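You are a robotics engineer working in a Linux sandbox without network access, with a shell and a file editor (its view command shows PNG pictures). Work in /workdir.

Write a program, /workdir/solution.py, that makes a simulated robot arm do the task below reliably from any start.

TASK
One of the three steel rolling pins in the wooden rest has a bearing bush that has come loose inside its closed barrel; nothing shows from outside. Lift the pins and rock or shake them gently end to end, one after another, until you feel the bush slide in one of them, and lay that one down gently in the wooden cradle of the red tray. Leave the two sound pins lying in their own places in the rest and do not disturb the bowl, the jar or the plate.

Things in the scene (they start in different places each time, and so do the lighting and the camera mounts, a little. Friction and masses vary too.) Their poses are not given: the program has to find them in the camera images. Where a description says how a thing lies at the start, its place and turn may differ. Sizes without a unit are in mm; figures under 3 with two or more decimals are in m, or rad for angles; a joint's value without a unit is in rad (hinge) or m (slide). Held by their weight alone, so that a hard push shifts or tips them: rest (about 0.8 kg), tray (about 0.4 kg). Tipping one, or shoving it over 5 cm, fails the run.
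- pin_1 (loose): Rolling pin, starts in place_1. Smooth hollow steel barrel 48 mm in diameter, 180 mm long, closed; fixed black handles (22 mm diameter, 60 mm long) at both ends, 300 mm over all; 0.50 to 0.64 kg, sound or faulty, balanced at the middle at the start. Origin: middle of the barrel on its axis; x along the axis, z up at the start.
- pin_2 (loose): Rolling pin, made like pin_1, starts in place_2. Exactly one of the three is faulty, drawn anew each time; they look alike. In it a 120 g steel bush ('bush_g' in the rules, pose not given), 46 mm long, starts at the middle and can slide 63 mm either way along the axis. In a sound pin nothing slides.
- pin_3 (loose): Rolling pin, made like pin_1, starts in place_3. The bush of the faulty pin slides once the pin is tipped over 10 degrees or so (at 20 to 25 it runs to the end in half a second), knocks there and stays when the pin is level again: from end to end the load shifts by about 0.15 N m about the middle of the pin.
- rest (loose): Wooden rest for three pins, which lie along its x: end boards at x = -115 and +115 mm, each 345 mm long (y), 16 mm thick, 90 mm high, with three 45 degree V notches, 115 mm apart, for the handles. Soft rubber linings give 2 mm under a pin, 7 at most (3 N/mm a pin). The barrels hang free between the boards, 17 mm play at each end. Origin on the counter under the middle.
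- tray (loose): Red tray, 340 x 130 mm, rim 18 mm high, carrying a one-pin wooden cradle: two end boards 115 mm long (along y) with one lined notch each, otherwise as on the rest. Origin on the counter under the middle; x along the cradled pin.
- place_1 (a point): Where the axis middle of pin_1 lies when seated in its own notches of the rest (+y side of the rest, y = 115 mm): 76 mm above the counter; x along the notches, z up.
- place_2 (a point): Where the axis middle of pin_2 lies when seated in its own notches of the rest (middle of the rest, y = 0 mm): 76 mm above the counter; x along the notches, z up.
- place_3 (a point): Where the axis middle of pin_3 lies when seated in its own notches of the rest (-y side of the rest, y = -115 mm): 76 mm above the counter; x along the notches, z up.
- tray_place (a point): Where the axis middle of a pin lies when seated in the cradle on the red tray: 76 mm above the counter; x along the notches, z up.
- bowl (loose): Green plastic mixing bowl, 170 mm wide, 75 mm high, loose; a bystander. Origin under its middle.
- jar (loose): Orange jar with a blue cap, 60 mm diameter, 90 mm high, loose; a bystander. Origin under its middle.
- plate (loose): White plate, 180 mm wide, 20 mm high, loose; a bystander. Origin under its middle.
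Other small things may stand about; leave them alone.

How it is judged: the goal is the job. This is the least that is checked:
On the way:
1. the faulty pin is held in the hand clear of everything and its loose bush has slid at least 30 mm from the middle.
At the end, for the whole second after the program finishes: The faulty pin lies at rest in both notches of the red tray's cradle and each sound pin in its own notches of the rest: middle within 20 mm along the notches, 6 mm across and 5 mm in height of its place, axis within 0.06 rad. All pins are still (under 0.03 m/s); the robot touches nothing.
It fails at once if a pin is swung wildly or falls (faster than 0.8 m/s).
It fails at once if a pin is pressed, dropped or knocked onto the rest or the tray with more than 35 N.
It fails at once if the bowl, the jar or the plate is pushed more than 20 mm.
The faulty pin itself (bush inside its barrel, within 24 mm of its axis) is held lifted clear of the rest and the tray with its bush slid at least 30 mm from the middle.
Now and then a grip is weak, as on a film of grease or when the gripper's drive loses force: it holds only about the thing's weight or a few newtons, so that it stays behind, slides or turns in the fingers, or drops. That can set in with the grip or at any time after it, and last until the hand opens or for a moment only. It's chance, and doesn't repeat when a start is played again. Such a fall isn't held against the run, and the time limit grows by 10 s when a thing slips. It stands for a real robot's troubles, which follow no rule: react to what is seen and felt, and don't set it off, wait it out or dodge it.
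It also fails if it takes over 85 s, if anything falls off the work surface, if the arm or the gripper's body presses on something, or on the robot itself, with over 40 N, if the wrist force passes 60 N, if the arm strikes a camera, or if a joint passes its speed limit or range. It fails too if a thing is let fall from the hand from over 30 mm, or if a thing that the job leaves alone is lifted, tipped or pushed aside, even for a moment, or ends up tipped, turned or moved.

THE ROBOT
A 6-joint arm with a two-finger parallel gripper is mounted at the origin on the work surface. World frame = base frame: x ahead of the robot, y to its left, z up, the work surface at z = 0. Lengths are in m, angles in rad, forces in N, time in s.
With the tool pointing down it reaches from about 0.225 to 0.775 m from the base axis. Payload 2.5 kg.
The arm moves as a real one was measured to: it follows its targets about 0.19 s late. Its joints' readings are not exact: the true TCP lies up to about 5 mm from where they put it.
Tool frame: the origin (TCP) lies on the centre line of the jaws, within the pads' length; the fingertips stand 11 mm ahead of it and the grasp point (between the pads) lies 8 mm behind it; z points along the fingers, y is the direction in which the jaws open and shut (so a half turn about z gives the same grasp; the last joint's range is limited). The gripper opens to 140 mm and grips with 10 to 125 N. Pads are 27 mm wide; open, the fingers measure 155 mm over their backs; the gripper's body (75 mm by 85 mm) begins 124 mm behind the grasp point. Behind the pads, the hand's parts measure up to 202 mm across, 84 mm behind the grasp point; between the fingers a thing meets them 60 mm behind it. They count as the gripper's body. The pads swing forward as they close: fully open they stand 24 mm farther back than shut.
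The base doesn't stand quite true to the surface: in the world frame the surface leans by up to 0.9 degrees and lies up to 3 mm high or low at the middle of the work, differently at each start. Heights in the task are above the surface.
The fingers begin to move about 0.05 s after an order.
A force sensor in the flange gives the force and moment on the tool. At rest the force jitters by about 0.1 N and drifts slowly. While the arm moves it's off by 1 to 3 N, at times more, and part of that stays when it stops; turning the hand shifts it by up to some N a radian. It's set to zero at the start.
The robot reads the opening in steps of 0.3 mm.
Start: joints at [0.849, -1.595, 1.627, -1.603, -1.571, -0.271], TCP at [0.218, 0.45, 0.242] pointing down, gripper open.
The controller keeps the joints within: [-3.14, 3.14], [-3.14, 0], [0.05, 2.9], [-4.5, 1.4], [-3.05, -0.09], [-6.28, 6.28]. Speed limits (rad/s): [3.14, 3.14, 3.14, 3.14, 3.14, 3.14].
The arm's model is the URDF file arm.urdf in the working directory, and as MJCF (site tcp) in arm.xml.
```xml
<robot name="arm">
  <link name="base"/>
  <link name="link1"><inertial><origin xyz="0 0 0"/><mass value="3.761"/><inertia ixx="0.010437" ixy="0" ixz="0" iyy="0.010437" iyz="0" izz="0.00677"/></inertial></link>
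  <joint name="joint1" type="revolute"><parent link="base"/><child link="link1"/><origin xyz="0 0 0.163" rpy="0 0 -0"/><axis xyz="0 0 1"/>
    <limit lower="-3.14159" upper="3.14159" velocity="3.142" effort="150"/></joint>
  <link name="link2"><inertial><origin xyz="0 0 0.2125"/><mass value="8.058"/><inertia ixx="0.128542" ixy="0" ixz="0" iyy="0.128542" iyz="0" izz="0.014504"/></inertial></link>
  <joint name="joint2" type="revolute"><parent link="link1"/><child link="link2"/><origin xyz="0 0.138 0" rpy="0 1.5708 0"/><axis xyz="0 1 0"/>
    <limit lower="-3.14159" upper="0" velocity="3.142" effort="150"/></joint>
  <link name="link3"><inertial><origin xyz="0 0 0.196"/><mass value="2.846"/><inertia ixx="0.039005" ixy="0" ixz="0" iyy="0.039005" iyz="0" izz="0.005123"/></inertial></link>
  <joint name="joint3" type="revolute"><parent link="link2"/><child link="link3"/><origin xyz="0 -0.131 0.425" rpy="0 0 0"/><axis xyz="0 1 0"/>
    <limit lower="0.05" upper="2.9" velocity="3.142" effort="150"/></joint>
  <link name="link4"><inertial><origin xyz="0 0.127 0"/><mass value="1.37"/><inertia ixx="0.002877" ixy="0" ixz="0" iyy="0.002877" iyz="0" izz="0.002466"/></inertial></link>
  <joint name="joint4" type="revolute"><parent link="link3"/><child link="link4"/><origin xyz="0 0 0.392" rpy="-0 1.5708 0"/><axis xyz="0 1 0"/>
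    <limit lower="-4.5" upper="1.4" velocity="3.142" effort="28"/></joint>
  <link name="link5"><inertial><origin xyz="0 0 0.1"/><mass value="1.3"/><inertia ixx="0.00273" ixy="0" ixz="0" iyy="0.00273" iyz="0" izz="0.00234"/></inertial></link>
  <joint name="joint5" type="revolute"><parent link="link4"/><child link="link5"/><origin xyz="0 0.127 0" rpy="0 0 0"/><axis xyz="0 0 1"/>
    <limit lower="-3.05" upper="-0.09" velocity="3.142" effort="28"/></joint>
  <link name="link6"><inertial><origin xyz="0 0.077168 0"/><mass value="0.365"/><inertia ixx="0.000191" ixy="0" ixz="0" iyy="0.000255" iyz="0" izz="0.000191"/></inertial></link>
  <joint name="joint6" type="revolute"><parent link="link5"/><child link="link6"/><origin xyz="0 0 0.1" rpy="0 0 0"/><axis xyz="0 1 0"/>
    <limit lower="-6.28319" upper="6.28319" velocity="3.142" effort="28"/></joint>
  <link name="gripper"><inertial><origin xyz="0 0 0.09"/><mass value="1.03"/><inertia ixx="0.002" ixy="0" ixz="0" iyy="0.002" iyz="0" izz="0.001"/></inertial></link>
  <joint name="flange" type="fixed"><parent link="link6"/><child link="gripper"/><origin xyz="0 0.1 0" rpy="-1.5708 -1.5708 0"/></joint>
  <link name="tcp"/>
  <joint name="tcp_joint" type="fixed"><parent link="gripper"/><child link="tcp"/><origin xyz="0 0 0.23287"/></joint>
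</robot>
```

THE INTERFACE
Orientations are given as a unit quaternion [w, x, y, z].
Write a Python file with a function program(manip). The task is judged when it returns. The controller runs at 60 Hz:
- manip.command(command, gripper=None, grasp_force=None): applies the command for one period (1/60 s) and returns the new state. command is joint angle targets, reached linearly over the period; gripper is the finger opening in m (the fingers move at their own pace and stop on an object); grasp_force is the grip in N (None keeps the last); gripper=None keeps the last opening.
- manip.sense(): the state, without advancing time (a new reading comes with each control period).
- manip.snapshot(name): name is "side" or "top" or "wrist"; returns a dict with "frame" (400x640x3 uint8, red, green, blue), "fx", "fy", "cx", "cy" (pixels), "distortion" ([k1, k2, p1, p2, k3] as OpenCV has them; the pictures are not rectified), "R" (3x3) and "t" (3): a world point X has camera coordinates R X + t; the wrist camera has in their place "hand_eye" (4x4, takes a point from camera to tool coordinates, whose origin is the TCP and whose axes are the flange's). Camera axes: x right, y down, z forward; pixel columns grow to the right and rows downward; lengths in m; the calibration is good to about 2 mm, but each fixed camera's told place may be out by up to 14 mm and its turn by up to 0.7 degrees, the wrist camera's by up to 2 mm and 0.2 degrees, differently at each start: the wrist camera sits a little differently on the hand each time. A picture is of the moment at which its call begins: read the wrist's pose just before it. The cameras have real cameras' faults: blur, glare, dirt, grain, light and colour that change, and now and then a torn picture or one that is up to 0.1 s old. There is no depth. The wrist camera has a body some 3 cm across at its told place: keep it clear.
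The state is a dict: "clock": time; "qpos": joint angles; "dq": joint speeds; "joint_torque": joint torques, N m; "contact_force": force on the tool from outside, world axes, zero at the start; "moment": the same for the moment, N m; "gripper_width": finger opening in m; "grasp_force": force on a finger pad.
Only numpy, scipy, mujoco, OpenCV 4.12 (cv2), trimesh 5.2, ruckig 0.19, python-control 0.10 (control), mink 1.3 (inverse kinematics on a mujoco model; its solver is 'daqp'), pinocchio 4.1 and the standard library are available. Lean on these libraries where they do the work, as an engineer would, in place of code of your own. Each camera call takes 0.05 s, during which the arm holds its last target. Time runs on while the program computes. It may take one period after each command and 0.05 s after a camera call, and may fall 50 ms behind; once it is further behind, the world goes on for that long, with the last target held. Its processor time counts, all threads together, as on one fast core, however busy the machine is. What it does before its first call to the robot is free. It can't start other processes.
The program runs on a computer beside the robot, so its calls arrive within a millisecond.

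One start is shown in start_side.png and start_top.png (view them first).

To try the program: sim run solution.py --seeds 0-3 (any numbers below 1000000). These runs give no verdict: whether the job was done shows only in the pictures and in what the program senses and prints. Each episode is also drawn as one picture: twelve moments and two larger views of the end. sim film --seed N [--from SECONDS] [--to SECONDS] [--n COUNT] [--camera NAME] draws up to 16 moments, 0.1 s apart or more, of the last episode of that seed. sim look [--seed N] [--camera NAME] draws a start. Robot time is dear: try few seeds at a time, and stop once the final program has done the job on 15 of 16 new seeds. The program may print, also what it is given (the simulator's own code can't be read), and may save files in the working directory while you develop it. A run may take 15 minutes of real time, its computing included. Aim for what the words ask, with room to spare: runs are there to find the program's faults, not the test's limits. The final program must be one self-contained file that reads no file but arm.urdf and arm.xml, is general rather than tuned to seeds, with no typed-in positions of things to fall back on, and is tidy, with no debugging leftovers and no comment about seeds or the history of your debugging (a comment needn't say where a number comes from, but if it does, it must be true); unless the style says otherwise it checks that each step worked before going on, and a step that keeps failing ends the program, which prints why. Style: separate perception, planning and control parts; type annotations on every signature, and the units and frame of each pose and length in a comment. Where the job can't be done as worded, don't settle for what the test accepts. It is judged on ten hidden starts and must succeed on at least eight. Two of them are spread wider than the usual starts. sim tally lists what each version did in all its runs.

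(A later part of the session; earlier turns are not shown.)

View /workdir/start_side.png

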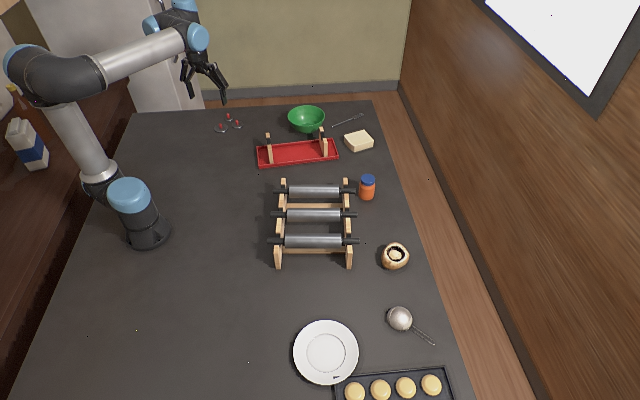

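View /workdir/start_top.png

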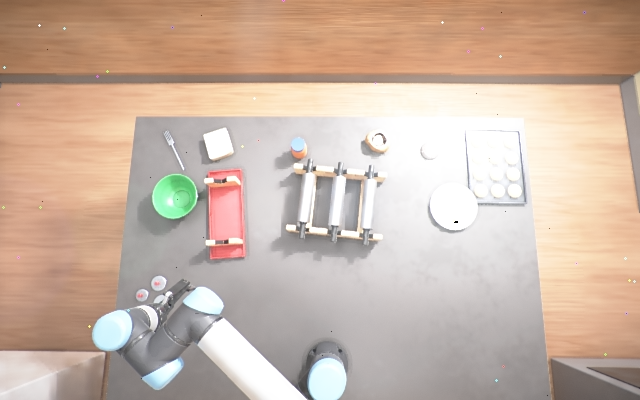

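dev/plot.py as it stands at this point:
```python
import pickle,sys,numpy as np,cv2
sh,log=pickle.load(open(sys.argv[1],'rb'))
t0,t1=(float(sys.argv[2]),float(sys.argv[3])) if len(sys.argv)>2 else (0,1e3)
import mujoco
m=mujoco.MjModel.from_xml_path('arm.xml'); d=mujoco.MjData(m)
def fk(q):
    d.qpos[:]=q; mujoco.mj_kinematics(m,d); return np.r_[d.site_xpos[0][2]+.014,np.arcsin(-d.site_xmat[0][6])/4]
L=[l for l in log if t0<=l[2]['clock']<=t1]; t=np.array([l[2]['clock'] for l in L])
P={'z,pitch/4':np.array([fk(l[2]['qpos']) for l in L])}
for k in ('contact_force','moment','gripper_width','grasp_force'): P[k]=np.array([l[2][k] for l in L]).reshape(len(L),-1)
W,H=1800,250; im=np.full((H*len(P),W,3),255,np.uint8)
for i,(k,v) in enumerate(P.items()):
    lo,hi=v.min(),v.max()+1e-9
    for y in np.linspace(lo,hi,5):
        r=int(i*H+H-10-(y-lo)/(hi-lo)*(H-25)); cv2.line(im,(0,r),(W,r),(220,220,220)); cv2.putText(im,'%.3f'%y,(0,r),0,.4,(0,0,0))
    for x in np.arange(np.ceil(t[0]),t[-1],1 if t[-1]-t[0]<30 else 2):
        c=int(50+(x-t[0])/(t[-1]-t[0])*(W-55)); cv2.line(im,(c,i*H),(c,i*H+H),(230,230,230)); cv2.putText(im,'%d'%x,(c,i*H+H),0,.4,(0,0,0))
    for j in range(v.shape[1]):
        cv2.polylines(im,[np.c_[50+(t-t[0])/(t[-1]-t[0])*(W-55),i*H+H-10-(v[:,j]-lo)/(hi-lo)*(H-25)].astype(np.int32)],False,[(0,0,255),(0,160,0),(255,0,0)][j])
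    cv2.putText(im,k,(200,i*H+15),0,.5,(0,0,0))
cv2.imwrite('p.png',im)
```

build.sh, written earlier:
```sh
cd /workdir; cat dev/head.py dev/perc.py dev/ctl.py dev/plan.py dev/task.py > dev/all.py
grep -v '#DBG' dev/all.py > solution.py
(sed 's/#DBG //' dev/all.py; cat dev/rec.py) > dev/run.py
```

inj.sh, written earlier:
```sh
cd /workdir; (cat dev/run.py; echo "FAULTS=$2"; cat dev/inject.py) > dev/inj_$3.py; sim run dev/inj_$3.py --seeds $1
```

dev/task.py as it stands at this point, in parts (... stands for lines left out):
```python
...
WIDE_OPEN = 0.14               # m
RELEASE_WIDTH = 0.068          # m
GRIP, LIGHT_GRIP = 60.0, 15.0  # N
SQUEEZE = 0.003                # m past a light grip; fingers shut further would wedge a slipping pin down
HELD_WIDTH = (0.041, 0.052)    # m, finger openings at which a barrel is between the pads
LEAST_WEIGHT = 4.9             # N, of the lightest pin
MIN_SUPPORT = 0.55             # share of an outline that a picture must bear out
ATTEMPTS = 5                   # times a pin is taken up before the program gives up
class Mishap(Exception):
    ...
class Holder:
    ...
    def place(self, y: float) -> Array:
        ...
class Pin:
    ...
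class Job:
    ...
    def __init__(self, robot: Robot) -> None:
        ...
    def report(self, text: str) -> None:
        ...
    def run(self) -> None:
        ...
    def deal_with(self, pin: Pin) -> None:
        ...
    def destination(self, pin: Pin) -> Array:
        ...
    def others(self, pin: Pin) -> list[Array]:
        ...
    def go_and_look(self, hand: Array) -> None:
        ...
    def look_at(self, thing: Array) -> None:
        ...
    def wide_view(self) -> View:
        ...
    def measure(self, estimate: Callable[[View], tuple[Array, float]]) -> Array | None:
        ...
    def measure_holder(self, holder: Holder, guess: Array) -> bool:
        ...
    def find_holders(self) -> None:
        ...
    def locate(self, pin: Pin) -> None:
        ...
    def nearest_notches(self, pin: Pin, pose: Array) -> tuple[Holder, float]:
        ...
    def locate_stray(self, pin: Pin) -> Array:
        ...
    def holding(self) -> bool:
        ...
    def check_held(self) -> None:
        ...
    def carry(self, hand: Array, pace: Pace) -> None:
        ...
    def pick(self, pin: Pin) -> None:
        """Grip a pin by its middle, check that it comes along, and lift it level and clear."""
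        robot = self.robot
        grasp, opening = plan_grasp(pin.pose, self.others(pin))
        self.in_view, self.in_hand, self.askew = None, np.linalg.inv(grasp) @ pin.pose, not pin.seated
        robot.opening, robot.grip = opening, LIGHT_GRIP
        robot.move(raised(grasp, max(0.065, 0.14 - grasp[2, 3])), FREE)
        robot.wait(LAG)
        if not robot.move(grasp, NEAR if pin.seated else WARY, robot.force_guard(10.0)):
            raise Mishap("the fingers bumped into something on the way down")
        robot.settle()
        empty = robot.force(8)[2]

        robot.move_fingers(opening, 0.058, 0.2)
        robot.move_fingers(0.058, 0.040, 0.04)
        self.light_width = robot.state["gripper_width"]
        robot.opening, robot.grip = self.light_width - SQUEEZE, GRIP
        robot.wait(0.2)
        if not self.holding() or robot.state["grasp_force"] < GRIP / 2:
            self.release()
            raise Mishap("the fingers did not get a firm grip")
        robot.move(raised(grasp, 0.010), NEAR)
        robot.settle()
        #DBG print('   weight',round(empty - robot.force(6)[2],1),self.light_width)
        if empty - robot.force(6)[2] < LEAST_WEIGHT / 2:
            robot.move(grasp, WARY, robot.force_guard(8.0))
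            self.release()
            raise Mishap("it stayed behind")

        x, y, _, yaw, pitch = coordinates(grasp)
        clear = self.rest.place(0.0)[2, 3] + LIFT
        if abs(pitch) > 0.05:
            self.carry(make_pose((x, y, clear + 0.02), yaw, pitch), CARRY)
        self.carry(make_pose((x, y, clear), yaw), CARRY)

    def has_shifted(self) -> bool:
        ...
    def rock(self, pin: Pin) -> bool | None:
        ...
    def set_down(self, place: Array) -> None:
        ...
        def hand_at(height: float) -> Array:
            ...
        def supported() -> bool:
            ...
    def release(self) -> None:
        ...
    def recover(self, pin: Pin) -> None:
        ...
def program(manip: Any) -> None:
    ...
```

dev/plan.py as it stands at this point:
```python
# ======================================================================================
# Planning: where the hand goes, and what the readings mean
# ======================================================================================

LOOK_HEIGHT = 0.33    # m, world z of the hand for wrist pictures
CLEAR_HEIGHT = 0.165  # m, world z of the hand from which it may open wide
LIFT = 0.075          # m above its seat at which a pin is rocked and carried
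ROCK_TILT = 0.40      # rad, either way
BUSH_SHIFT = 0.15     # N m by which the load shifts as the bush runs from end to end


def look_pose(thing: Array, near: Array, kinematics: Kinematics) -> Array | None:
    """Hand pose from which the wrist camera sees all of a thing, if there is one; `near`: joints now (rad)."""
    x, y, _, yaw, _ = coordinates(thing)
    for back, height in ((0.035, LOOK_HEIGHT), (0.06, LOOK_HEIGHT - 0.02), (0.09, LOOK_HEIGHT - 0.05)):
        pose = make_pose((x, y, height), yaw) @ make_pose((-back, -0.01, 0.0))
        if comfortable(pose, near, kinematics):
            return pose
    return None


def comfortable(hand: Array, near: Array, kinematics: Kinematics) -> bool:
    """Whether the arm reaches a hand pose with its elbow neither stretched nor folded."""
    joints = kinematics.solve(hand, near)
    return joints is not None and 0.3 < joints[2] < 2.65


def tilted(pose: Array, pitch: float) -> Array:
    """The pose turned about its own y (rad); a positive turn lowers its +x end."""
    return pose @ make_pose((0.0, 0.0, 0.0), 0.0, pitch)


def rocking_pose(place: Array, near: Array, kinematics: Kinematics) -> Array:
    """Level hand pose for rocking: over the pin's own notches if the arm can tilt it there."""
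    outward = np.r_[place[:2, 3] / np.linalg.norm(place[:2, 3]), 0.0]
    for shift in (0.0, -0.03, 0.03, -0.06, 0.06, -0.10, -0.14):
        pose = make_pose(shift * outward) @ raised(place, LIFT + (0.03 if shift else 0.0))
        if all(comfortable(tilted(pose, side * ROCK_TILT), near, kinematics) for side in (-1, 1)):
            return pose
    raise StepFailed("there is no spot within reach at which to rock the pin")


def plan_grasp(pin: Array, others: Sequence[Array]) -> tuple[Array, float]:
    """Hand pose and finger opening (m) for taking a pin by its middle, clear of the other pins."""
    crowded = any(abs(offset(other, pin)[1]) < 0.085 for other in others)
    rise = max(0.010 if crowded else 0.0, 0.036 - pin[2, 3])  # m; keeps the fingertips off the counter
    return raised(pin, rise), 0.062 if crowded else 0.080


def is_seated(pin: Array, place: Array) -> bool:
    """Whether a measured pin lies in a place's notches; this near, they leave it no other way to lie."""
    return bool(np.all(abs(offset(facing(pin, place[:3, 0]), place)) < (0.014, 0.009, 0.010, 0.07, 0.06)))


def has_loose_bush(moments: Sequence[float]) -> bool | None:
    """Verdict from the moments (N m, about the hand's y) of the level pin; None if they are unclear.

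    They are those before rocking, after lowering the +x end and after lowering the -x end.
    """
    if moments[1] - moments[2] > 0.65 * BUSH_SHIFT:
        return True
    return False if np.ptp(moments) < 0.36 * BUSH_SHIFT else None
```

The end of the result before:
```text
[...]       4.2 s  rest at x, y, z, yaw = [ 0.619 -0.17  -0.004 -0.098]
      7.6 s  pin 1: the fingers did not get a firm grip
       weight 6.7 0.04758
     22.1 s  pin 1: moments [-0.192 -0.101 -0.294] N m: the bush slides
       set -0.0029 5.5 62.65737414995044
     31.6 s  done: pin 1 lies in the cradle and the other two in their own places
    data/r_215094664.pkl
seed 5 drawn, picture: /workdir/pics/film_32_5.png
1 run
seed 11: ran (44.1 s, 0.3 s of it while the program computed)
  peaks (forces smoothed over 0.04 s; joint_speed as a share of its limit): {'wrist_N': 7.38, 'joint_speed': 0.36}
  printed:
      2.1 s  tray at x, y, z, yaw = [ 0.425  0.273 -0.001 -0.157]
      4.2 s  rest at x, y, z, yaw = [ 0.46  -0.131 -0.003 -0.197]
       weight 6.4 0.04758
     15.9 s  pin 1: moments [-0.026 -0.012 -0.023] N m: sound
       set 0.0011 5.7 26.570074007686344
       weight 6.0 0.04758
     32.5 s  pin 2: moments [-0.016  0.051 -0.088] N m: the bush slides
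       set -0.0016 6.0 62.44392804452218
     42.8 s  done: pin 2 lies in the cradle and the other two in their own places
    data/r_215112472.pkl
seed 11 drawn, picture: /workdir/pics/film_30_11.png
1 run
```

```bash
cd /workdir; python dev/plot.py data/r_215092483.pkl 22 30; python -c "
import pickle,cv2,numpy as np
sh,_=pickle.load(open('data/r_215092483.pkl','rb')); I=[s['frame'][...,::-1] for s in sh]
cv2.imwrite('m.png',np.hstack(I[-2:]))"
```

View /workdir/p.png

View /workdir/pics/film_33_10.png

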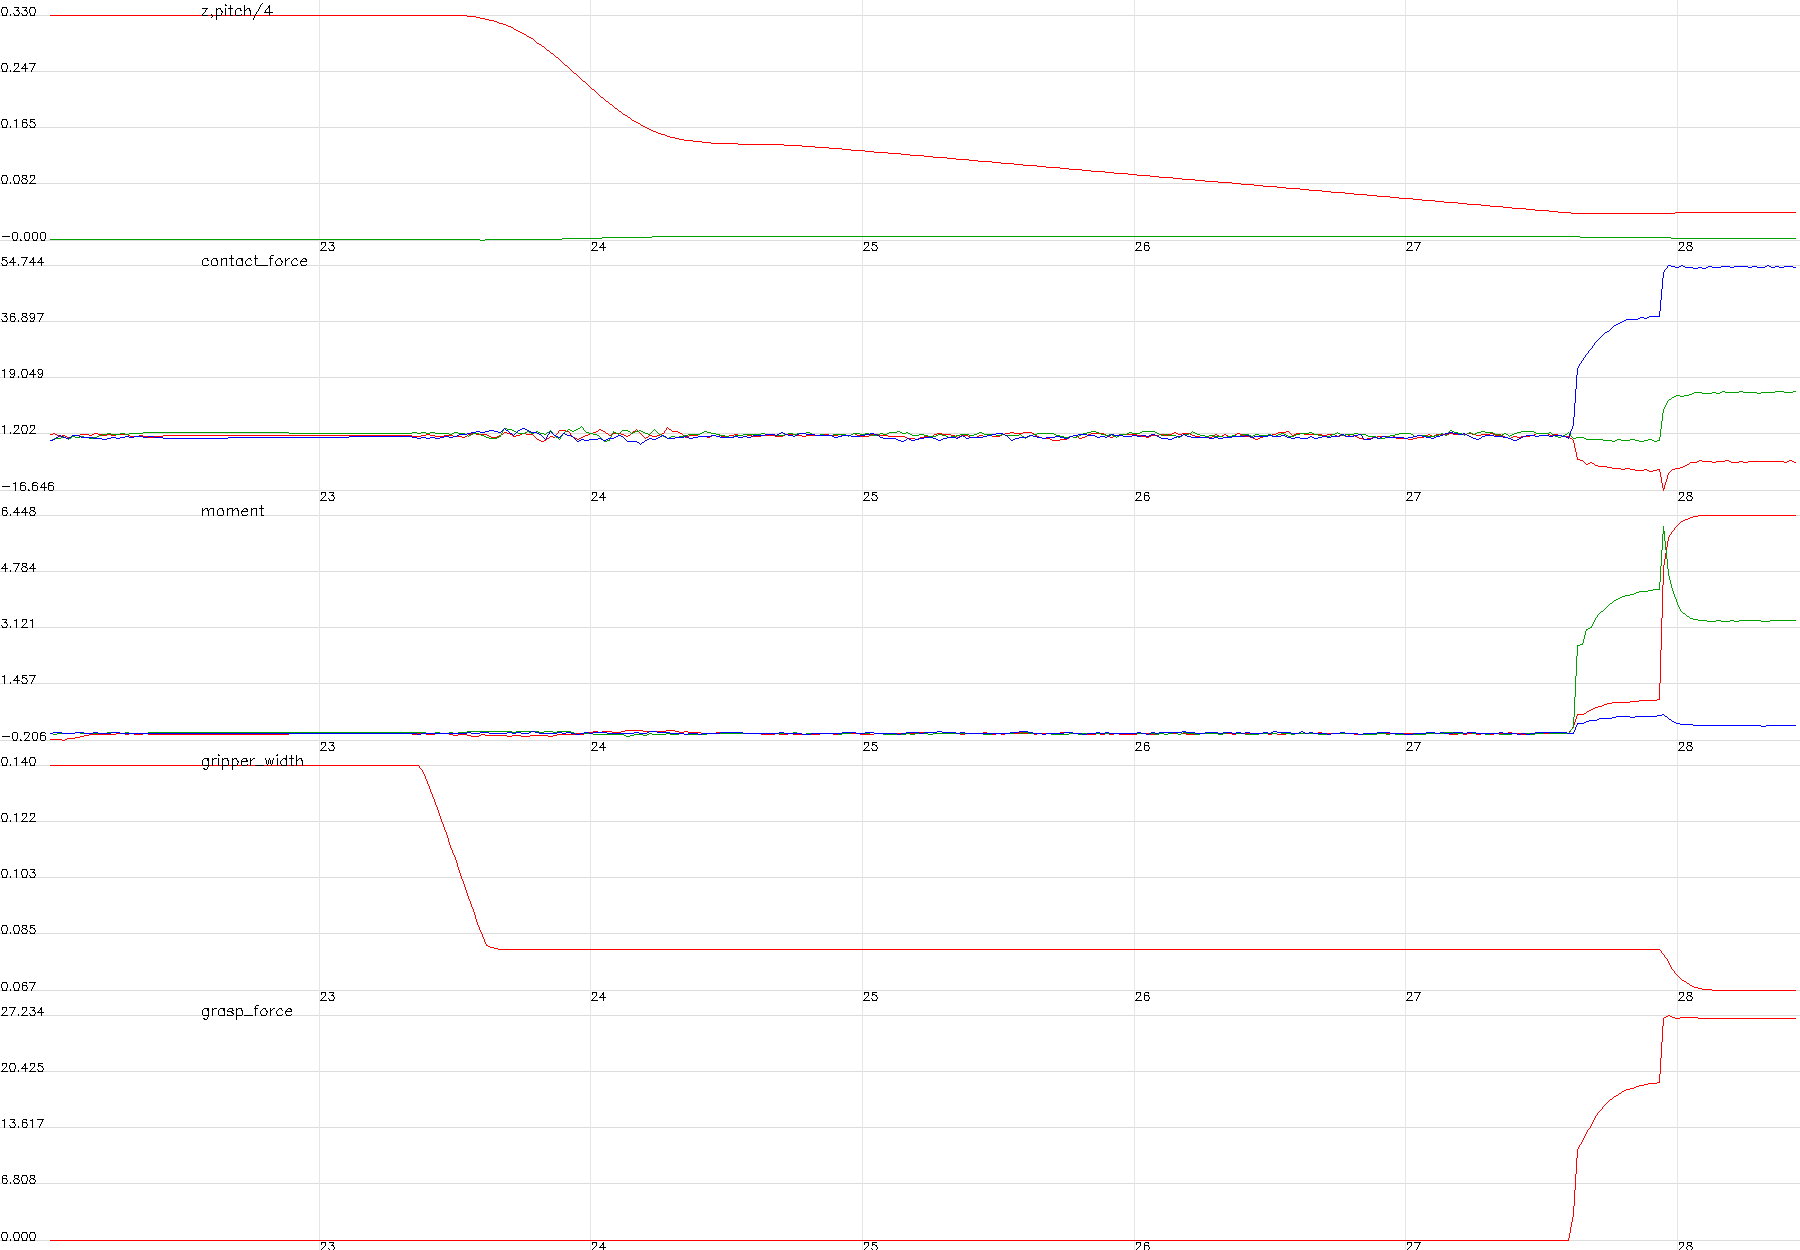

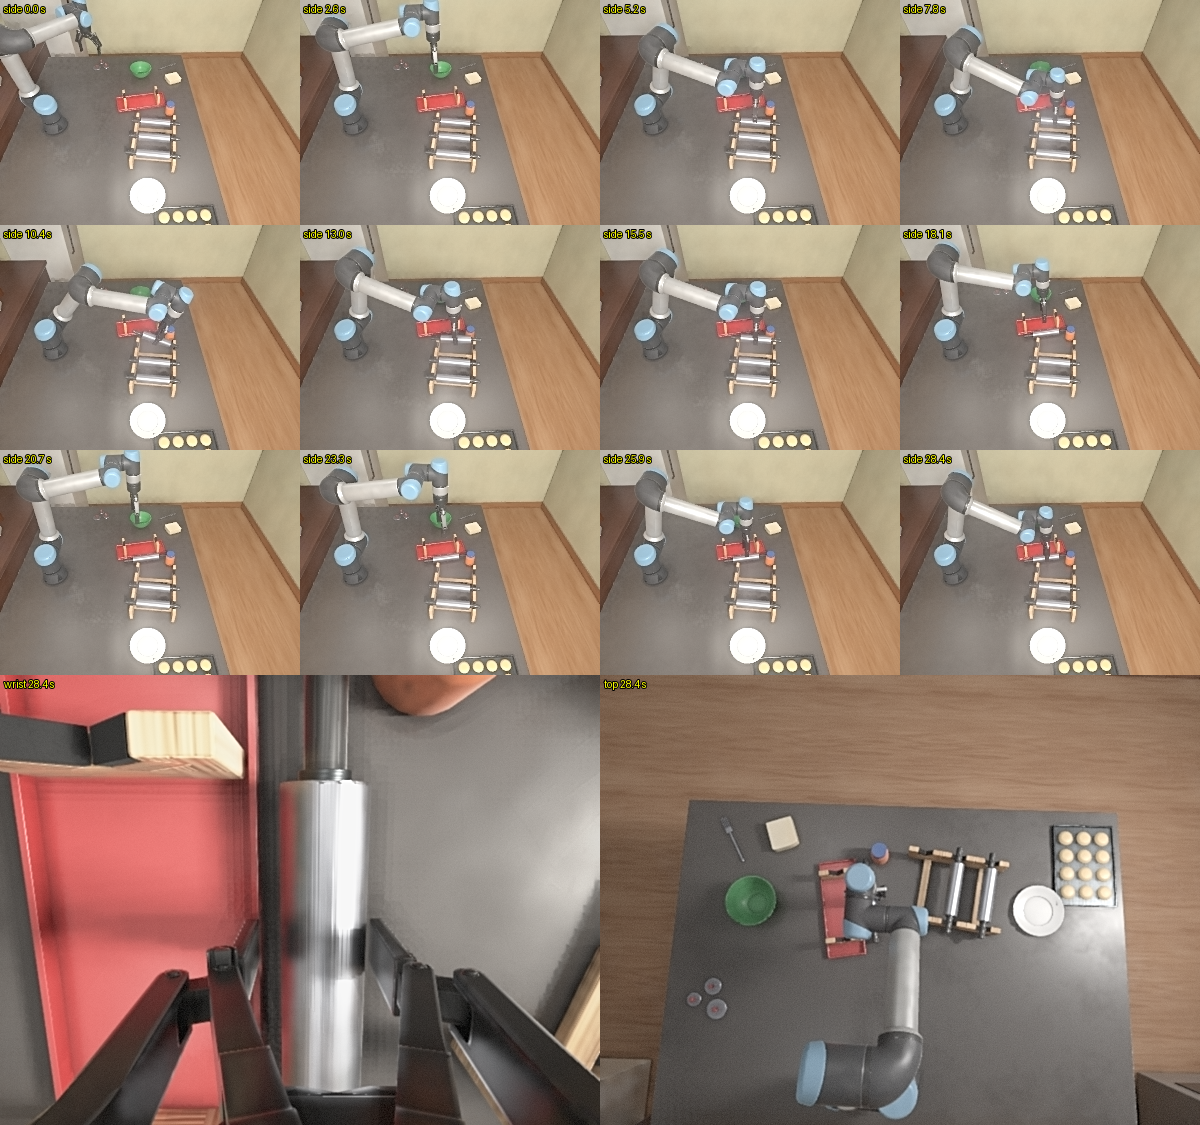

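```bash
cd /workdir; python - <<'E'
s=open('dev/task.py').read()
a=s.index("    def pick("); b=s.index("        empty = robot")
s=s[:a]+'''    def reach_down(self, grasp: Array, warily: bool) -> Array:
        """Lower the open hand to a grasp pose. Returns it, a little higher if a fingertip met a rim."""
        robot = self.robot
        robot.move(raised(grasp, max(0.065, 0.14 - grasp[2, 3])), FREE)
        robot.wait(LAG)
        touched = robot.force_guard(6.0 if warily else 10.0)
        legs = [(raised(grasp, 0.014), WARY), (grasp, CREEP)] if warily else [(grasp, NEAR)]
        if not (all(robot.move(*leg, touched) for leg in legs) and robot.wait(LAG + 0.1, touched)):
            short = robot.hand()[2, 3] - grasp[2, 3]
            grasp = raised(grasp, short + 0.003)
            robot.move(grasp, NEAR)
            if short > 0.008:
                raise Mishap("the fingers bumped into something on the way down")
            robot.wait(LAG)
        robot.wait(0.15)
        return grasp

    def pick(self, pin: Pin) -> None:
        """Grip a pin by its middle, check that it comes along, and lift it level and clear."""
        robot = self.robot
        grasp, opening = plan_grasp(pin.pose, pin.seated, self.others(pin))
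        self.in_view, robot.opening, robot.grip = None, opening, LIGHT_GRIP
        grasp = self.reach_down(grasp, not pin.seated)
        self.in_hand, self.askew = np.linalg.inv(grasp) @ pin.pose, not pin.seated
'''+s[b:]
open('dev/task.py','w').write(s)
s=open('dev/plan.py').read()
s=s.replace("pin: Array, others: Sequence[Array]) -> tuple","pin: Array, seated: bool, others: Sequence[Array]) -> tuple").replace("0.062 if crowded else 0.080","0.080 if seated and not crowded else 0.063")
open('dev/plan.py','w').write(s)
E
sh dev/build.sh; sh dev/inj.sh 10 "[(16.65,17.1,.056)]" b > b.txt & sh dev/inj.sh 8 "[(9.9,14,.04791)]" c >c.txt & sh dev/inj.sh 7 "[(15.9,26,.04785)]" a >a.txt; wait; cat b.txt c.txt a.txt
```

```text
seed 10: ran (43.17 s, 1.83 s of it while the program computed)
  peaks (forces smoothed over 0.04 s; joint_speed as a share of its limit): {'wrist_N': 11.44, 'joint_speed': 0.37}
  printed:
      2.1 s  tray at x, y, z, yaw = [0.558 0.189 0.005 0.13 ]
      4.1 s  rest at x, y, z, yaw = [ 0.623 -0.178 -0.001 -0.148]
       weight 6.0 0.04758
     15.8 s  pin 1: moments [ 0.029  0.116 -0.051] N m: the bush slides
     17.0 s  pin 1: it slipped out of the fingers
       meas [0.5704 0.1898 0.0812 0.1302 0.0004] 0.28
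       meas [0.5704 0.1899 0.0812 0.1303 0.0004] 0.3
       meas [0.5699 0.1898 0.0811 0.1302 0.0002] 0.28
       meas [0.5704 0.1899 0.0812 0.1303 0.0004] 0.29
       rough [ 0.589   0.0612  0.0239 -0.2127  0.0073] 0.82
       stereo [ 0.59    0.0615  0.0259 -0.2173  0.0208] 0.81
     22.6 s  pin 1 lies astray, at x, y, z, yaw, pitch = [ 0.59   0.061  0.026 -0.217  0.021]
       weight 5.2 0.047275
       set -0.0 5.8 13.769038687282773
     41.9 s  done: pin 1 lies in the cradle and the other two in their own places
    data/r_215223131.pkl
seed 10 drawn, picture: /workdir/pics/film_35_10.png
1 run
seed 8: ran (35.09 s, 0.31 s of it while the program computed)
  peaks (forces smoothed over 0.04 s; joint_speed as a share of its limit): {'wrist_N': 7.79, 'joint_speed': 0.35}
  printed:
      2.1 s  tray at x, y, z, yaw = [ 0.575  0.361  0.003 -0.06 ]
      4.1 s  rest at x, y, z, yaw = [0.567 0.023 0.    0.105]
       weight 5.7 0.04758
     10.3 s  pin 1: it slipped out of the fingers
       weight 5.4 0.04758
     24.4 s  pin 1: moments [ 0.019  0.08  -0.068] N m: the bush slides
       set -0.0026 5.6 10.889357111882418
     33.8 s  done: pin 1 lies in the cradle and the other two in their own places
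    data/r_215210676.pkl
seed 8 drawn, picture: /workdir/pics/film_36_8.png
1 run
seed 7: ran (43.13 s, 1.82 s of it while the program computed)
  peaks (forces smoothed over 0.04 s; joint_speed as a share of its limit): {'wrist_N': 10.36, 'joint_speed': 0.34}
  printed:
      1.9 s  tray at x, y, z, yaw = [0.478 0.361 0.008 0.123]
      3.9 s  rest at x, y, z, yaw = [ 0.536 -0.016  0.001 -0.117]
       weight 5.7 0.04758
     15.6 s  pin 1: moments [-0.002  0.06  -0.086] N m: the bush slides
     16.9 s  pin 1: it slipped out of the fingers
       meas [ 0.4907  0.3629  0.083   0.1235 -0.0002] 0.32
       meas [ 0.4906  0.3638  0.083   0.1235 -0.0002] 0.31
       meas [ 0.4909  0.3618  0.083   0.1235 -0.0002] 0.31
       meas [ 0.491   0.3618  0.0831  0.1235 -0.0002] 0.31
       rough [ 0.545   0.2632  0.028   0.1967 -0.0165] 0.86
       stereo [0.5451 0.2636 0.0276 0.1923 0.0063] 0.84
     22.4 s  pin 1 lies astray, at x, y, z, yaw, pitch = [0.545 0.264 0.028 0.192 0.006]
       weight 5.8 0.047275
       set -0.0024 5.6 14.614718650809344
     41.8 s  done: pin 1 lies in the cradle and the other two in their own places
    data/r_215220115.pkl
seed 7 drawn, picture: /workdir/pics/film_34_7.png
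1 run
```

```bash
cd /workdir; sh dev/inj.sh 10 "[(16.74,17.2,.056)]" b | grep -v meas; python -m pyflakes solution.py 2>/dev/null; awk 'length>118' solution.py; grep -n DBG solution.py; sed -n 300,620p solution.py
```

```text
seed 10: ran (42.8 s, 1.85 s of it while the program computed)
  peaks (forces smoothed over 0.04 s; joint_speed as a share of its limit): {'wrist_N': 17.93, 'joint_speed': 0.37}
  printed:
      2.1 s  tray at x, y, z, yaw = [0.558 0.189 0.005 0.13 ]
      4.0 s  rest at x, y, z, yaw = [ 0.623 -0.178 -0.001 -0.148]
       weight 6.1 0.04758
     15.8 s  pin 1: moments [ 0.029  0.115 -0.051] N m: the bush slides
     17.1 s  pin 1: it slipped out of the fingers
       rough [0.5855 0.0943 0.0248 0.1542 0.0547] 0.82
       stereo [0.5856 0.0946 0.0244 0.1624 0.0328] 0.82
     22.5 s  pin 1 lies astray, at x, y, z, yaw, pitch = [0.586 0.095 0.024 0.162 0.033]
       weight 4.7 0.047275
       set -0.001 5.8 11.44695777889865
     41.5 s  done: pin 1 lies in the cradle and the other two in their own places
    data/r_215304998.pkl
seed 10 drawn, picture: /workdir/pics/film_37_10.png
1 run
    jacobian: Array  # n x 5: px by which the piece moves across per m or rad of the coordinates
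    in_sight: Array  # n


def edge_profiles(view: View, outline: Callable[[Array], Edges], values: Array, window: int) -> Profiles:
    """Look `window` px either way across the outline of a thing at `values` (see coordinates).

    `outline` gives the thing's edges for a camera place (m) in the thing's own frame.
    """
    pose = make_pose(values[:3], *values[3:])
    edges = outline(transform(np.linalg.inv(pose), view.camera[:3, 3]))
    points = [transform(pose, edges.middle + step) for step in (0.0, edges.along, 0.002 * edges.outward)]
    points += [transform(make_pose(v[:3], *v[3:]), edges.middle) for v in values + 1e-4 * np.eye(5)]
    middle, tip, outside, *nudged = view.project(np.array(points))
    along = tip - middle
    across = along[:, ::-1] * (1, -1) / (np.linalg.norm(along, axis=1, keepdims=True) + 1e-9)
    across *= np.where(np.sum(across * (outside - middle), axis=1, keepdims=True) < 0, -1, 1)
    pixels = (middle[:, None, None] + np.linspace(-1, 1, 5)[:, None, None] * along[:, None, None]
              + np.arange(-window - 4, window + 5)[:, None] * across[:, None, None])
    colours, seen = view.sample(pixels.reshape(len(middle), -1, 2))
    profile = colours.reshape(*pixels.shape[:3], 3).mean(axis=1)
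    change = (profile[:, :-2] - profile[:, 2:]) / 2
    abrupt = change[:, 2:-2] - (change[:, :-4] + change[:, 4:]) / 2  # leaves out smooth reflections
    abrupt = np.sqrt(np.maximum(np.mean(abrupt * change[:, 2:-2], axis=2), 0))
    slope = np.where(edges.signed[:, None], np.einsum("nwc,nc->nw", change[:, 2:-2], edges.colour), abrupt)
    in_sight = seen.reshape(pixels.shape[:3])[:, :, window + 1:window + 8].all(axis=(1, 2))
    slope *= seen.reshape(pixels.shape[:3]).all(axis=1)[:, 3:-3] & in_sight[:, None]
    return Profiles(slope, np.sum((nudged - middle) * across, axis=2).T / 1e-4, in_sight)


def peak_strength(slope: Array) -> Array:
    """0..1 at each peak of the slopes, else 0. It levels off, so that a highlight cannot outvote the rest."""
    inner = np.maximum(slope[:, 1:-1] - 0.5, 0)
    return ((slope[:, 1:-1] >= slope[:, :-2]) & (slope[:, 1:-1] >= slope[:, 2:])) * inner / (inner + 2.0)


def sweep(view: View, outline: Callable[[Array], Edges], guess: Array, moves: Array, window: int) -> Array:
    """Of many small moves of a pose (k x 5 coordinates in its own frame), the one that best meets the edges."""
    values = coordinates(guess)
    profiles = edge_profiles(view, outline, values, window)
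    changes = np.c_[moves[:, :3] @ guess[:3, :3].T, moves[:, 3:]]
    table = cv2.filter2D(peak_strength(profiles.slope).astype(np.float32), -1,
                         np.array([[0.25, 0.8, 1.0, 0.8, 0.25]]), borderType=cv2.BORDER_CONSTANT)
    table = np.pad(table, ((0, 0), (1, 1)))
    columns = np.clip(changes @ profiles.jacobian.T + window + 1.5, 0, 2 * window + 2).astype(int)
    values = values + changes[np.argmax(table[np.arange(len(table)), columns].sum(axis=1))]
    return make_pose(values[:3], *values[3:])


def move_grid(*ranges: tuple[float, float]) -> Array:
    """All moves (k x 5) within a (reach, step) for each of x, y, z (m), yaw and pitch (rad)."""
    axes = [step * np.arange(-round(reach / step), round(reach / step) + 1) for reach, step in ranges]
    return np.stack(np.meshgrid(*axes), -1).reshape(-1, 5)


def fit(views: Sequence[View], outline: Callable[[Array], Edges], guess: Array, spread: Sequence[float],
        windows: Sequence[int]) -> tuple[Array, float]:
    """Fit a thing's pose (views' frame) to the pictures' edges by reweighted Gauss-Newton steps.

    `spread` is how far each of the guess's coordinates (m, rad) is likely to be out. Returns the
    pose and its support: the share of the outline in sight that the pictures bear out.
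    """
    start = coordinates(guess)
    values, stiffness = start.copy(), np.diag(np.power(spread, -2.0))
    for window in windows:
        profiles = [edge_profiles(view, outline, values, window) for view in views]
        slope, jacobian, in_sight = (np.concatenate([getattr(p, name) for p in profiles])
                                     for name in ("slope", "jacobian", "in_sight"))
        strength = peak_strength(slope)
        rows = np.arange(len(slope))
        peak = np.argmax(strength * np.exp(-0.5 * np.linspace(-1, 1, 2 * window + 1) ** 2), axis=1)
        before, top, after = (slope[rows, peak + i] for i in range(3))
        found = peak - window + np.clip(0.5 * (after - before) / (2 * top - before - after + 1e-6), -0.5, 0.5)
        weight, step = strength[rows, peak], np.zeros(5)
        for scale in np.geomspace(window, max(window / 4, 0.7), 5):
            trust = weight / (1 + ((jacobian @ step - found) / scale) ** 2)
            step = np.linalg.solve(jacobian.T @ (trust[:, None] * jacobian) + stiffness,
                                   jacobian.T @ (trust * found) - stiffness @ (values - start))
        values = values + step
    borne_out = np.minimum(2 * weight, 1) * np.clip(2.2 - abs(jacobian @ step - found), 0, 1)
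    return make_pose(values[:3], *values[3:]), borne_out.sum() / max(in_sight.sum(), len(weight) / 3)


FIXED = (0.0, 1.0)  # a coordinate that a sweep leaves as it is
HOLDER_MOVES = move_grid((0.024, 0.0015), (0.006, 0.0015), FIXED, (0.03, 0.01), FIXED)
SEATED_MOVES = move_grid((0.07, 0.001), (0.001, 0.001), FIXED, FIXED, FIXED)
STRAY_MOVES = move_grid((0.015, 0.0015), (0.015, 0.0015), FIXED, (0.09, 0.012), FIXED)
IN_HAND_MOVES = move_grid((0.008, 0.001), (0.001, 0.001), (0.008, 0.004), FIXED, (0.1, 0.05))


def holder_guesses(top: View, side: View, pattern: Pattern) -> list[Array]:
    """Rough poses at which the fixed cameras may see the rest or the tray, those they agree on first."""
    yaws = np.radians(np.arange(-90, 90, 5))
    from_top, from_side = (search(view, pattern, (WORK_RADIUS, 0.0), 0.6, yaws, 0.007, count=2)
                           for view in (top, side))
    agreed = [a for a in from_top if any(np.all(abs(offset(a, b))[[0, 1, 3]] < (0.05, 0.05, 0.2)) for b in from_side)]
    return agreed + [from_top[0], from_side[0], from_top[1], from_side[1]]


def fit_holder(view: View, pattern: Pattern, edges: Edges, guess: Array) -> tuple[Array, float]:
    """Pose of the rest or the tray near a guess, from a wrist view, and its support."""
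    yaws = coordinates(guess)[3] + np.radians(np.arange(-10, 11, 2))
    match = facing(search(view, pattern, guess[:2, 3], 0.125, yaws, 0.004)[0], guess[:3, 0])
    match = sweep(view, lambda _: edges, match, HOLDER_MOVES, 30)
    return fit([view], lambda _: edges, match, (0.01, 0.01, 0.005, 0.05, 0.002), (5, 4, 3, 3))


def fit_seated_pin(view: View, place: Array) -> tuple[Array, float]:
    """Pose of a pin taken to lie in the notches of a place, and its support."""
    guess = sweep(view, pin_edges, place, SEATED_MOVES, 66)
    return fit([view], pin_edges, guess, (0.001, 0.001, 0.001, 0.003, 0.003), (2, 2))


def stray_pin_guesses(view: View, centre: Sequence[float], reach: float, others: Sequence[Array]) -> list[Array]:
    """Poses that a pin may have within `reach` (m) of `centre` (world x, y): on the counter, leaning or on top."""
    guesses = []
    for height, slopes in ((BARREL_RADIUS, (0.0,)), (0.055, (-0.3, 0.3)), (0.085, (-0.12, 0.0, 0.12)),
                           (0.110, (-0.15, 0.0, 0.15))):
        pattern = replace(PIN_PATTERN, height=height)
        for rough in search(view, pattern, centre, reach, np.radians(np.arange(-90, 90, 4)), 0.005, others, 4):
            guesses += [rough @ make_pose((0.0, 0.0, height), 0.0, slope) for slope in slopes]
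    return guesses


def fit_stray_pin(views: Sequence[View], guesses: Sequence[Array]) -> tuple[Array, float]:
    """The best fit of a pin that lies anyhow, and its support. Two views apart settle its height."""
    def refine(guess: Array) -> tuple[Array, float]:
        for _ in range(2):
            guess = sweep(views[0], pin_edges, guess, STRAY_MOVES, 24)
        return fit(views, pin_edges, guess, (0.01, 0.01, 0.015, 0.05, 0.1), (3, 3, 3, 2, 2))

    best = max(map(refine, guesses), key=lambda result: result[1])
    nearby = [raised(best[0], rise) @ make_pose((0.0, 0.0, 0.0), 0.0, turn)
              for rise in (-0.025, 0.0, 0.025, 0.05) for turn in (-0.15, 0.0, 0.15)]
    return max([best, *map(refine, nearby)], key=lambda result: result[1])


def fit_pin_in_hand(view: View, expected: Array) -> tuple[Array, float]:
    """Pose (hand frame) and support of a held pin, which can only slide and turn along the pads."""
    def refine(guess: Array) -> tuple[Array, float]:
        guess = sweep(view, pin_edges, guess, IN_HAND_MOVES, 20)
        return fit([view], pin_edges, guess, (0.01, 0.001, 0.004, 0.005, 0.08), (3, 3, 2))

    best = refine(expected)
    if best[1] > 0.65 and abs(offset(best[0], expected)[0]) < 0.004:
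        return best
    fits = [refine(make_pose((x, 0.0, -0.005), 0.0, pitch))
            for x in np.arange(-0.045, 0.046, 0.015) for pitch in np.arange(-0.6, 0.61, 0.2)]
    other = max(fits, key=lambda result: result[1] - 0.1 * abs(offset(result[0], expected)[4]))
    return other if other[1] > best[1] + 0.06 else best


# ======================================================================================
# Control: kinematics, smooth guarded moves, the fingers and the force sensor
# ======================================================================================

PERIOD = 1 / 60  # s
LAG = 0.19       # s by which the arm follows its targets

# The "hand" frame is the one that a well gripped pin has: z up, y from finger to finger, origin
# between the pads. This is the tool's pose in it.
TOOL_IN_HAND = make_pose((0.0, 0.0, -0.014)) @ np.diag([1.0, -1.0, -1.0, 1.0])


@dataclass(frozen=True)
class Pace:
    """Limits for a move of the hand."""
    speed: float         # m/s
    acceleration: float  # m/s^2
    turn_rate: float     # rad/s


FREE = Pace(0.45, 1.2, 1.3)
NEAR = Pace(0.20, 0.8, 0.8)
CARRY = Pace(0.22, 0.6, 0.8)
WARY = Pace(0.035, 0.5, 0.4)
CREEP = Pace(0.014, 0.3, 0.2)


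class Kinematics:
    """Joint angles (rad) to and from hand poses."""

    def __init__(self) -> None:
        self.configuration = mink.Configuration(mujoco.MjModel.from_xml_path("arm.xml"))
        self.task = mink.FrameTask("tcp", "site", position_cost=1.0, orientation_cost=0.3, lm_damping=0.1)

    def hand(self, joints: Array) -> Array:
        """The hand's pose at these joint angles."""
        self.configuration.update(joints)
        tool = self.configuration.get_transform_frame_to_world("tcp", "site").as_matrix()
        return tool @ np.linalg.inv(TOOL_IN_HAND)

    def solve(self, hand: Array, near: Array) -> Array | None:
        """Joint angles for a hand pose, close to `near`; None if it is out of reach."""
        self.configuration.update(near)
        self.task.set_target(mink.SE3.from_matrix(hand @ TOOL_IN_HAND))
        for _ in range(30):
            if np.linalg.norm(self.task.compute_error(self.configuration)) < 2e-5:
                return self.configuration.q
            velocity = mink.solve_ik(self.configuration, [self.task], 1.0, "daqp", damping=1e-8)
            self.configuration.integrate_inplace(velocity, 1.0)
        return None


class Robot:
    """The arm, the gripper and their sensors."""

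    def __init__(self, manip: Any, kinematics: Kinematics) -> None:
        self.manip, self.kinematics = manip, kinematics
        self.history: deque[dict[str, Any]] = deque([manip.sense()], maxlen=120)
        self.joints = np.array(self.state["qpos"])              # last target, rad
        self.target = kinematics.hand(self.joints)              # the hand's pose at that target
        self.opening: float = self.state["gripper_width"]       # ordered finger opening, m
        self.grip: float | None = None                          # ordered grip, N

    @property
    def state(self) -> dict[str, Any]:
        return self.history[-1]

    def hand(self) -> Array:
        """The hand's measured pose."""
        return self.kinematics.hand(self.manip.sense()["qpos"])

    def mean(self, key: str, periods: int) -> Array:
        """Mean of a reading over the last control periods."""
        return np.mean([self.history[-i][key] for i in range(1, min(periods, len(self.history)) + 1)], axis=0)

    def tick(self) -> None:
        """Send the present target and finger orders for one period."""
        self.history.append(self.manip.command(self.joints, gripper=self.opening, grasp_force=self.grip))

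    def aim(self, hand: Array) -> None:
        """Make this hand pose the target; it must lie close to the last one."""
        joints = self.kinematics.solve(hand, self.joints)
        if joints is None:
            raise StepFailed(f"the hand cannot reach {np.round(hand[:3, 3], 3)}")
        self.joints, self.target = joints, hand

    def wait(self, seconds: float, stop: Callable[[], bool] | None = None) -> bool:
        """Hold the target. Returns False if `stop` cut it short."""
        for _ in range(round(seconds / PERIOD)):
            self.tick()
            if stop is not None and stop():
                return False
        return True

    def move(self, goal: Array, pace: Pace, stop: Callable[[], bool] | None = None) -> bool:
        """Move the hand straight to a pose. Returns False if `stop` made it brake on the way."""
        start, end = coordinates(self.target), coordinates(goal)
        distance, turn = np.linalg.norm((end - start)[:3]) + 1e-6, np.linalg.norm((end - start)[3:]) + 1e-6
        if distance < 1e-4 and turn < 1e-3:
            return True
        request, result = ruckig.InputParameter(1), ruckig.OutputParameter(1)
        request.current_position, request.target_position = [0.0], [1.0]
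        request.max_velocity = [min(pace.speed / distance, pace.turn_rate / turn, 20.0)]
        request.max_acceleration = [min(pace.acceleration / distance, 3 * pace.turn_rate / turn, 200.0)]
        request.max_jerk = [8 * request.max_acceleration[0]]
        generator, status, braking = ruckig.Ruckig(1, PERIOD), ruckig.Result.Working, False
        while status == ruckig.Result.Working:
            status = generator.update(request, result)
            result.pass_to_input(request)
            values = start + result.new_position[0] * (end - start)
            self.aim(make_pose(values[:3], *values[3:]))
            self.tick()
            if not braking and stop is not None and stop():
                if pace.speed <= WARY.speed:  # the target leads by a few mm only: take it back at once
                    self.aim(make_pose(self.hand()[:3, 3], *values[3:]))
                    return False
                braking = True
                request.control_interface = ruckig.ControlInterface.Velocity
                request.max_acceleration = [2 * request.max_acceleration[0]]
                request.max_jerk = [6 * request.max_jerk[0]]
        return not braking

    def settle(self) -> None:
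        """Wait until the arm has caught up with its target and stands."""
        self.wait(LAG)
        self.wait(1.0, lambda: np.abs(self.mean("dq", 3)).max() < 0.01)

    def move_fingers(self, start: float, end: float, speed: float) -> None:
        """Sweep the ordered finger opening from `start` to `end` (m) at `speed` (m/s)."""
        for opening in np.linspace(start, end, max(2, round(abs(end - start) / speed / PERIOD))):
            self.opening = float(opening)
            self.tick()

    def force(self, periods: int = 3) -> Array:
        """Force on the tool (N, world axes), averaged over the last control periods."""
        return self.mean("contact_force", periods)

    def force_guard(self, limit: float) -> Callable[[], bool]:
        """A stop test that fires when the force has changed by `limit` (N) from what it is now."""
        before = self.force(8)
        return lambda: bool(np.linalg.norm(self.force(4) - before) > limit)

    def wrist_view(self, hand: Array, outline: Array) -> View:
        """A wrist picture, for measuring in the frame in which the hand has the pose `hand`."""
        view = make_view(self.manip.snapshot("wrist"), hand @ TOOL_IN_HAND, outline)
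        self.tick()
        return view


# ======================================================================================
# Planning: where the hand goes, and what the readings mean
# ======================================================================================

LOOK_HEIGHT = 0.33    # m, world z of the hand for wrist pictures
CLEAR_HEIGHT = 0.165  # m, world z of the hand from which it may open wide
LIFT = 0.075          # m above its seat at which a pin is rocked and carried
ROCK_TILT = 0.40      # rad, either way
BUSH_SHIFT = 0.15     # N m by which the load shifts as the bush runs from end to end


def look_pose(thing: Array, near: Array, kinematics: Kinematics) -> Array | None:
    """Hand pose from which the wrist camera sees all of a thing, if there is one; `near`: joints now (rad)."""
    x, y, _, yaw, _ = coordinates(thing)
    for back, height in ((0.035, LOOK_HEIGHT), (0.06, LOOK_HEIGHT - 0.02), (0.09, LOOK_HEIGHT - 0.05)):
        pose = make_pose((x, y, height), yaw) @ make_pose((-back, -0.01, 0.0))
        if comfortable(pose, near, kinematics):
            return pose
    return None
```

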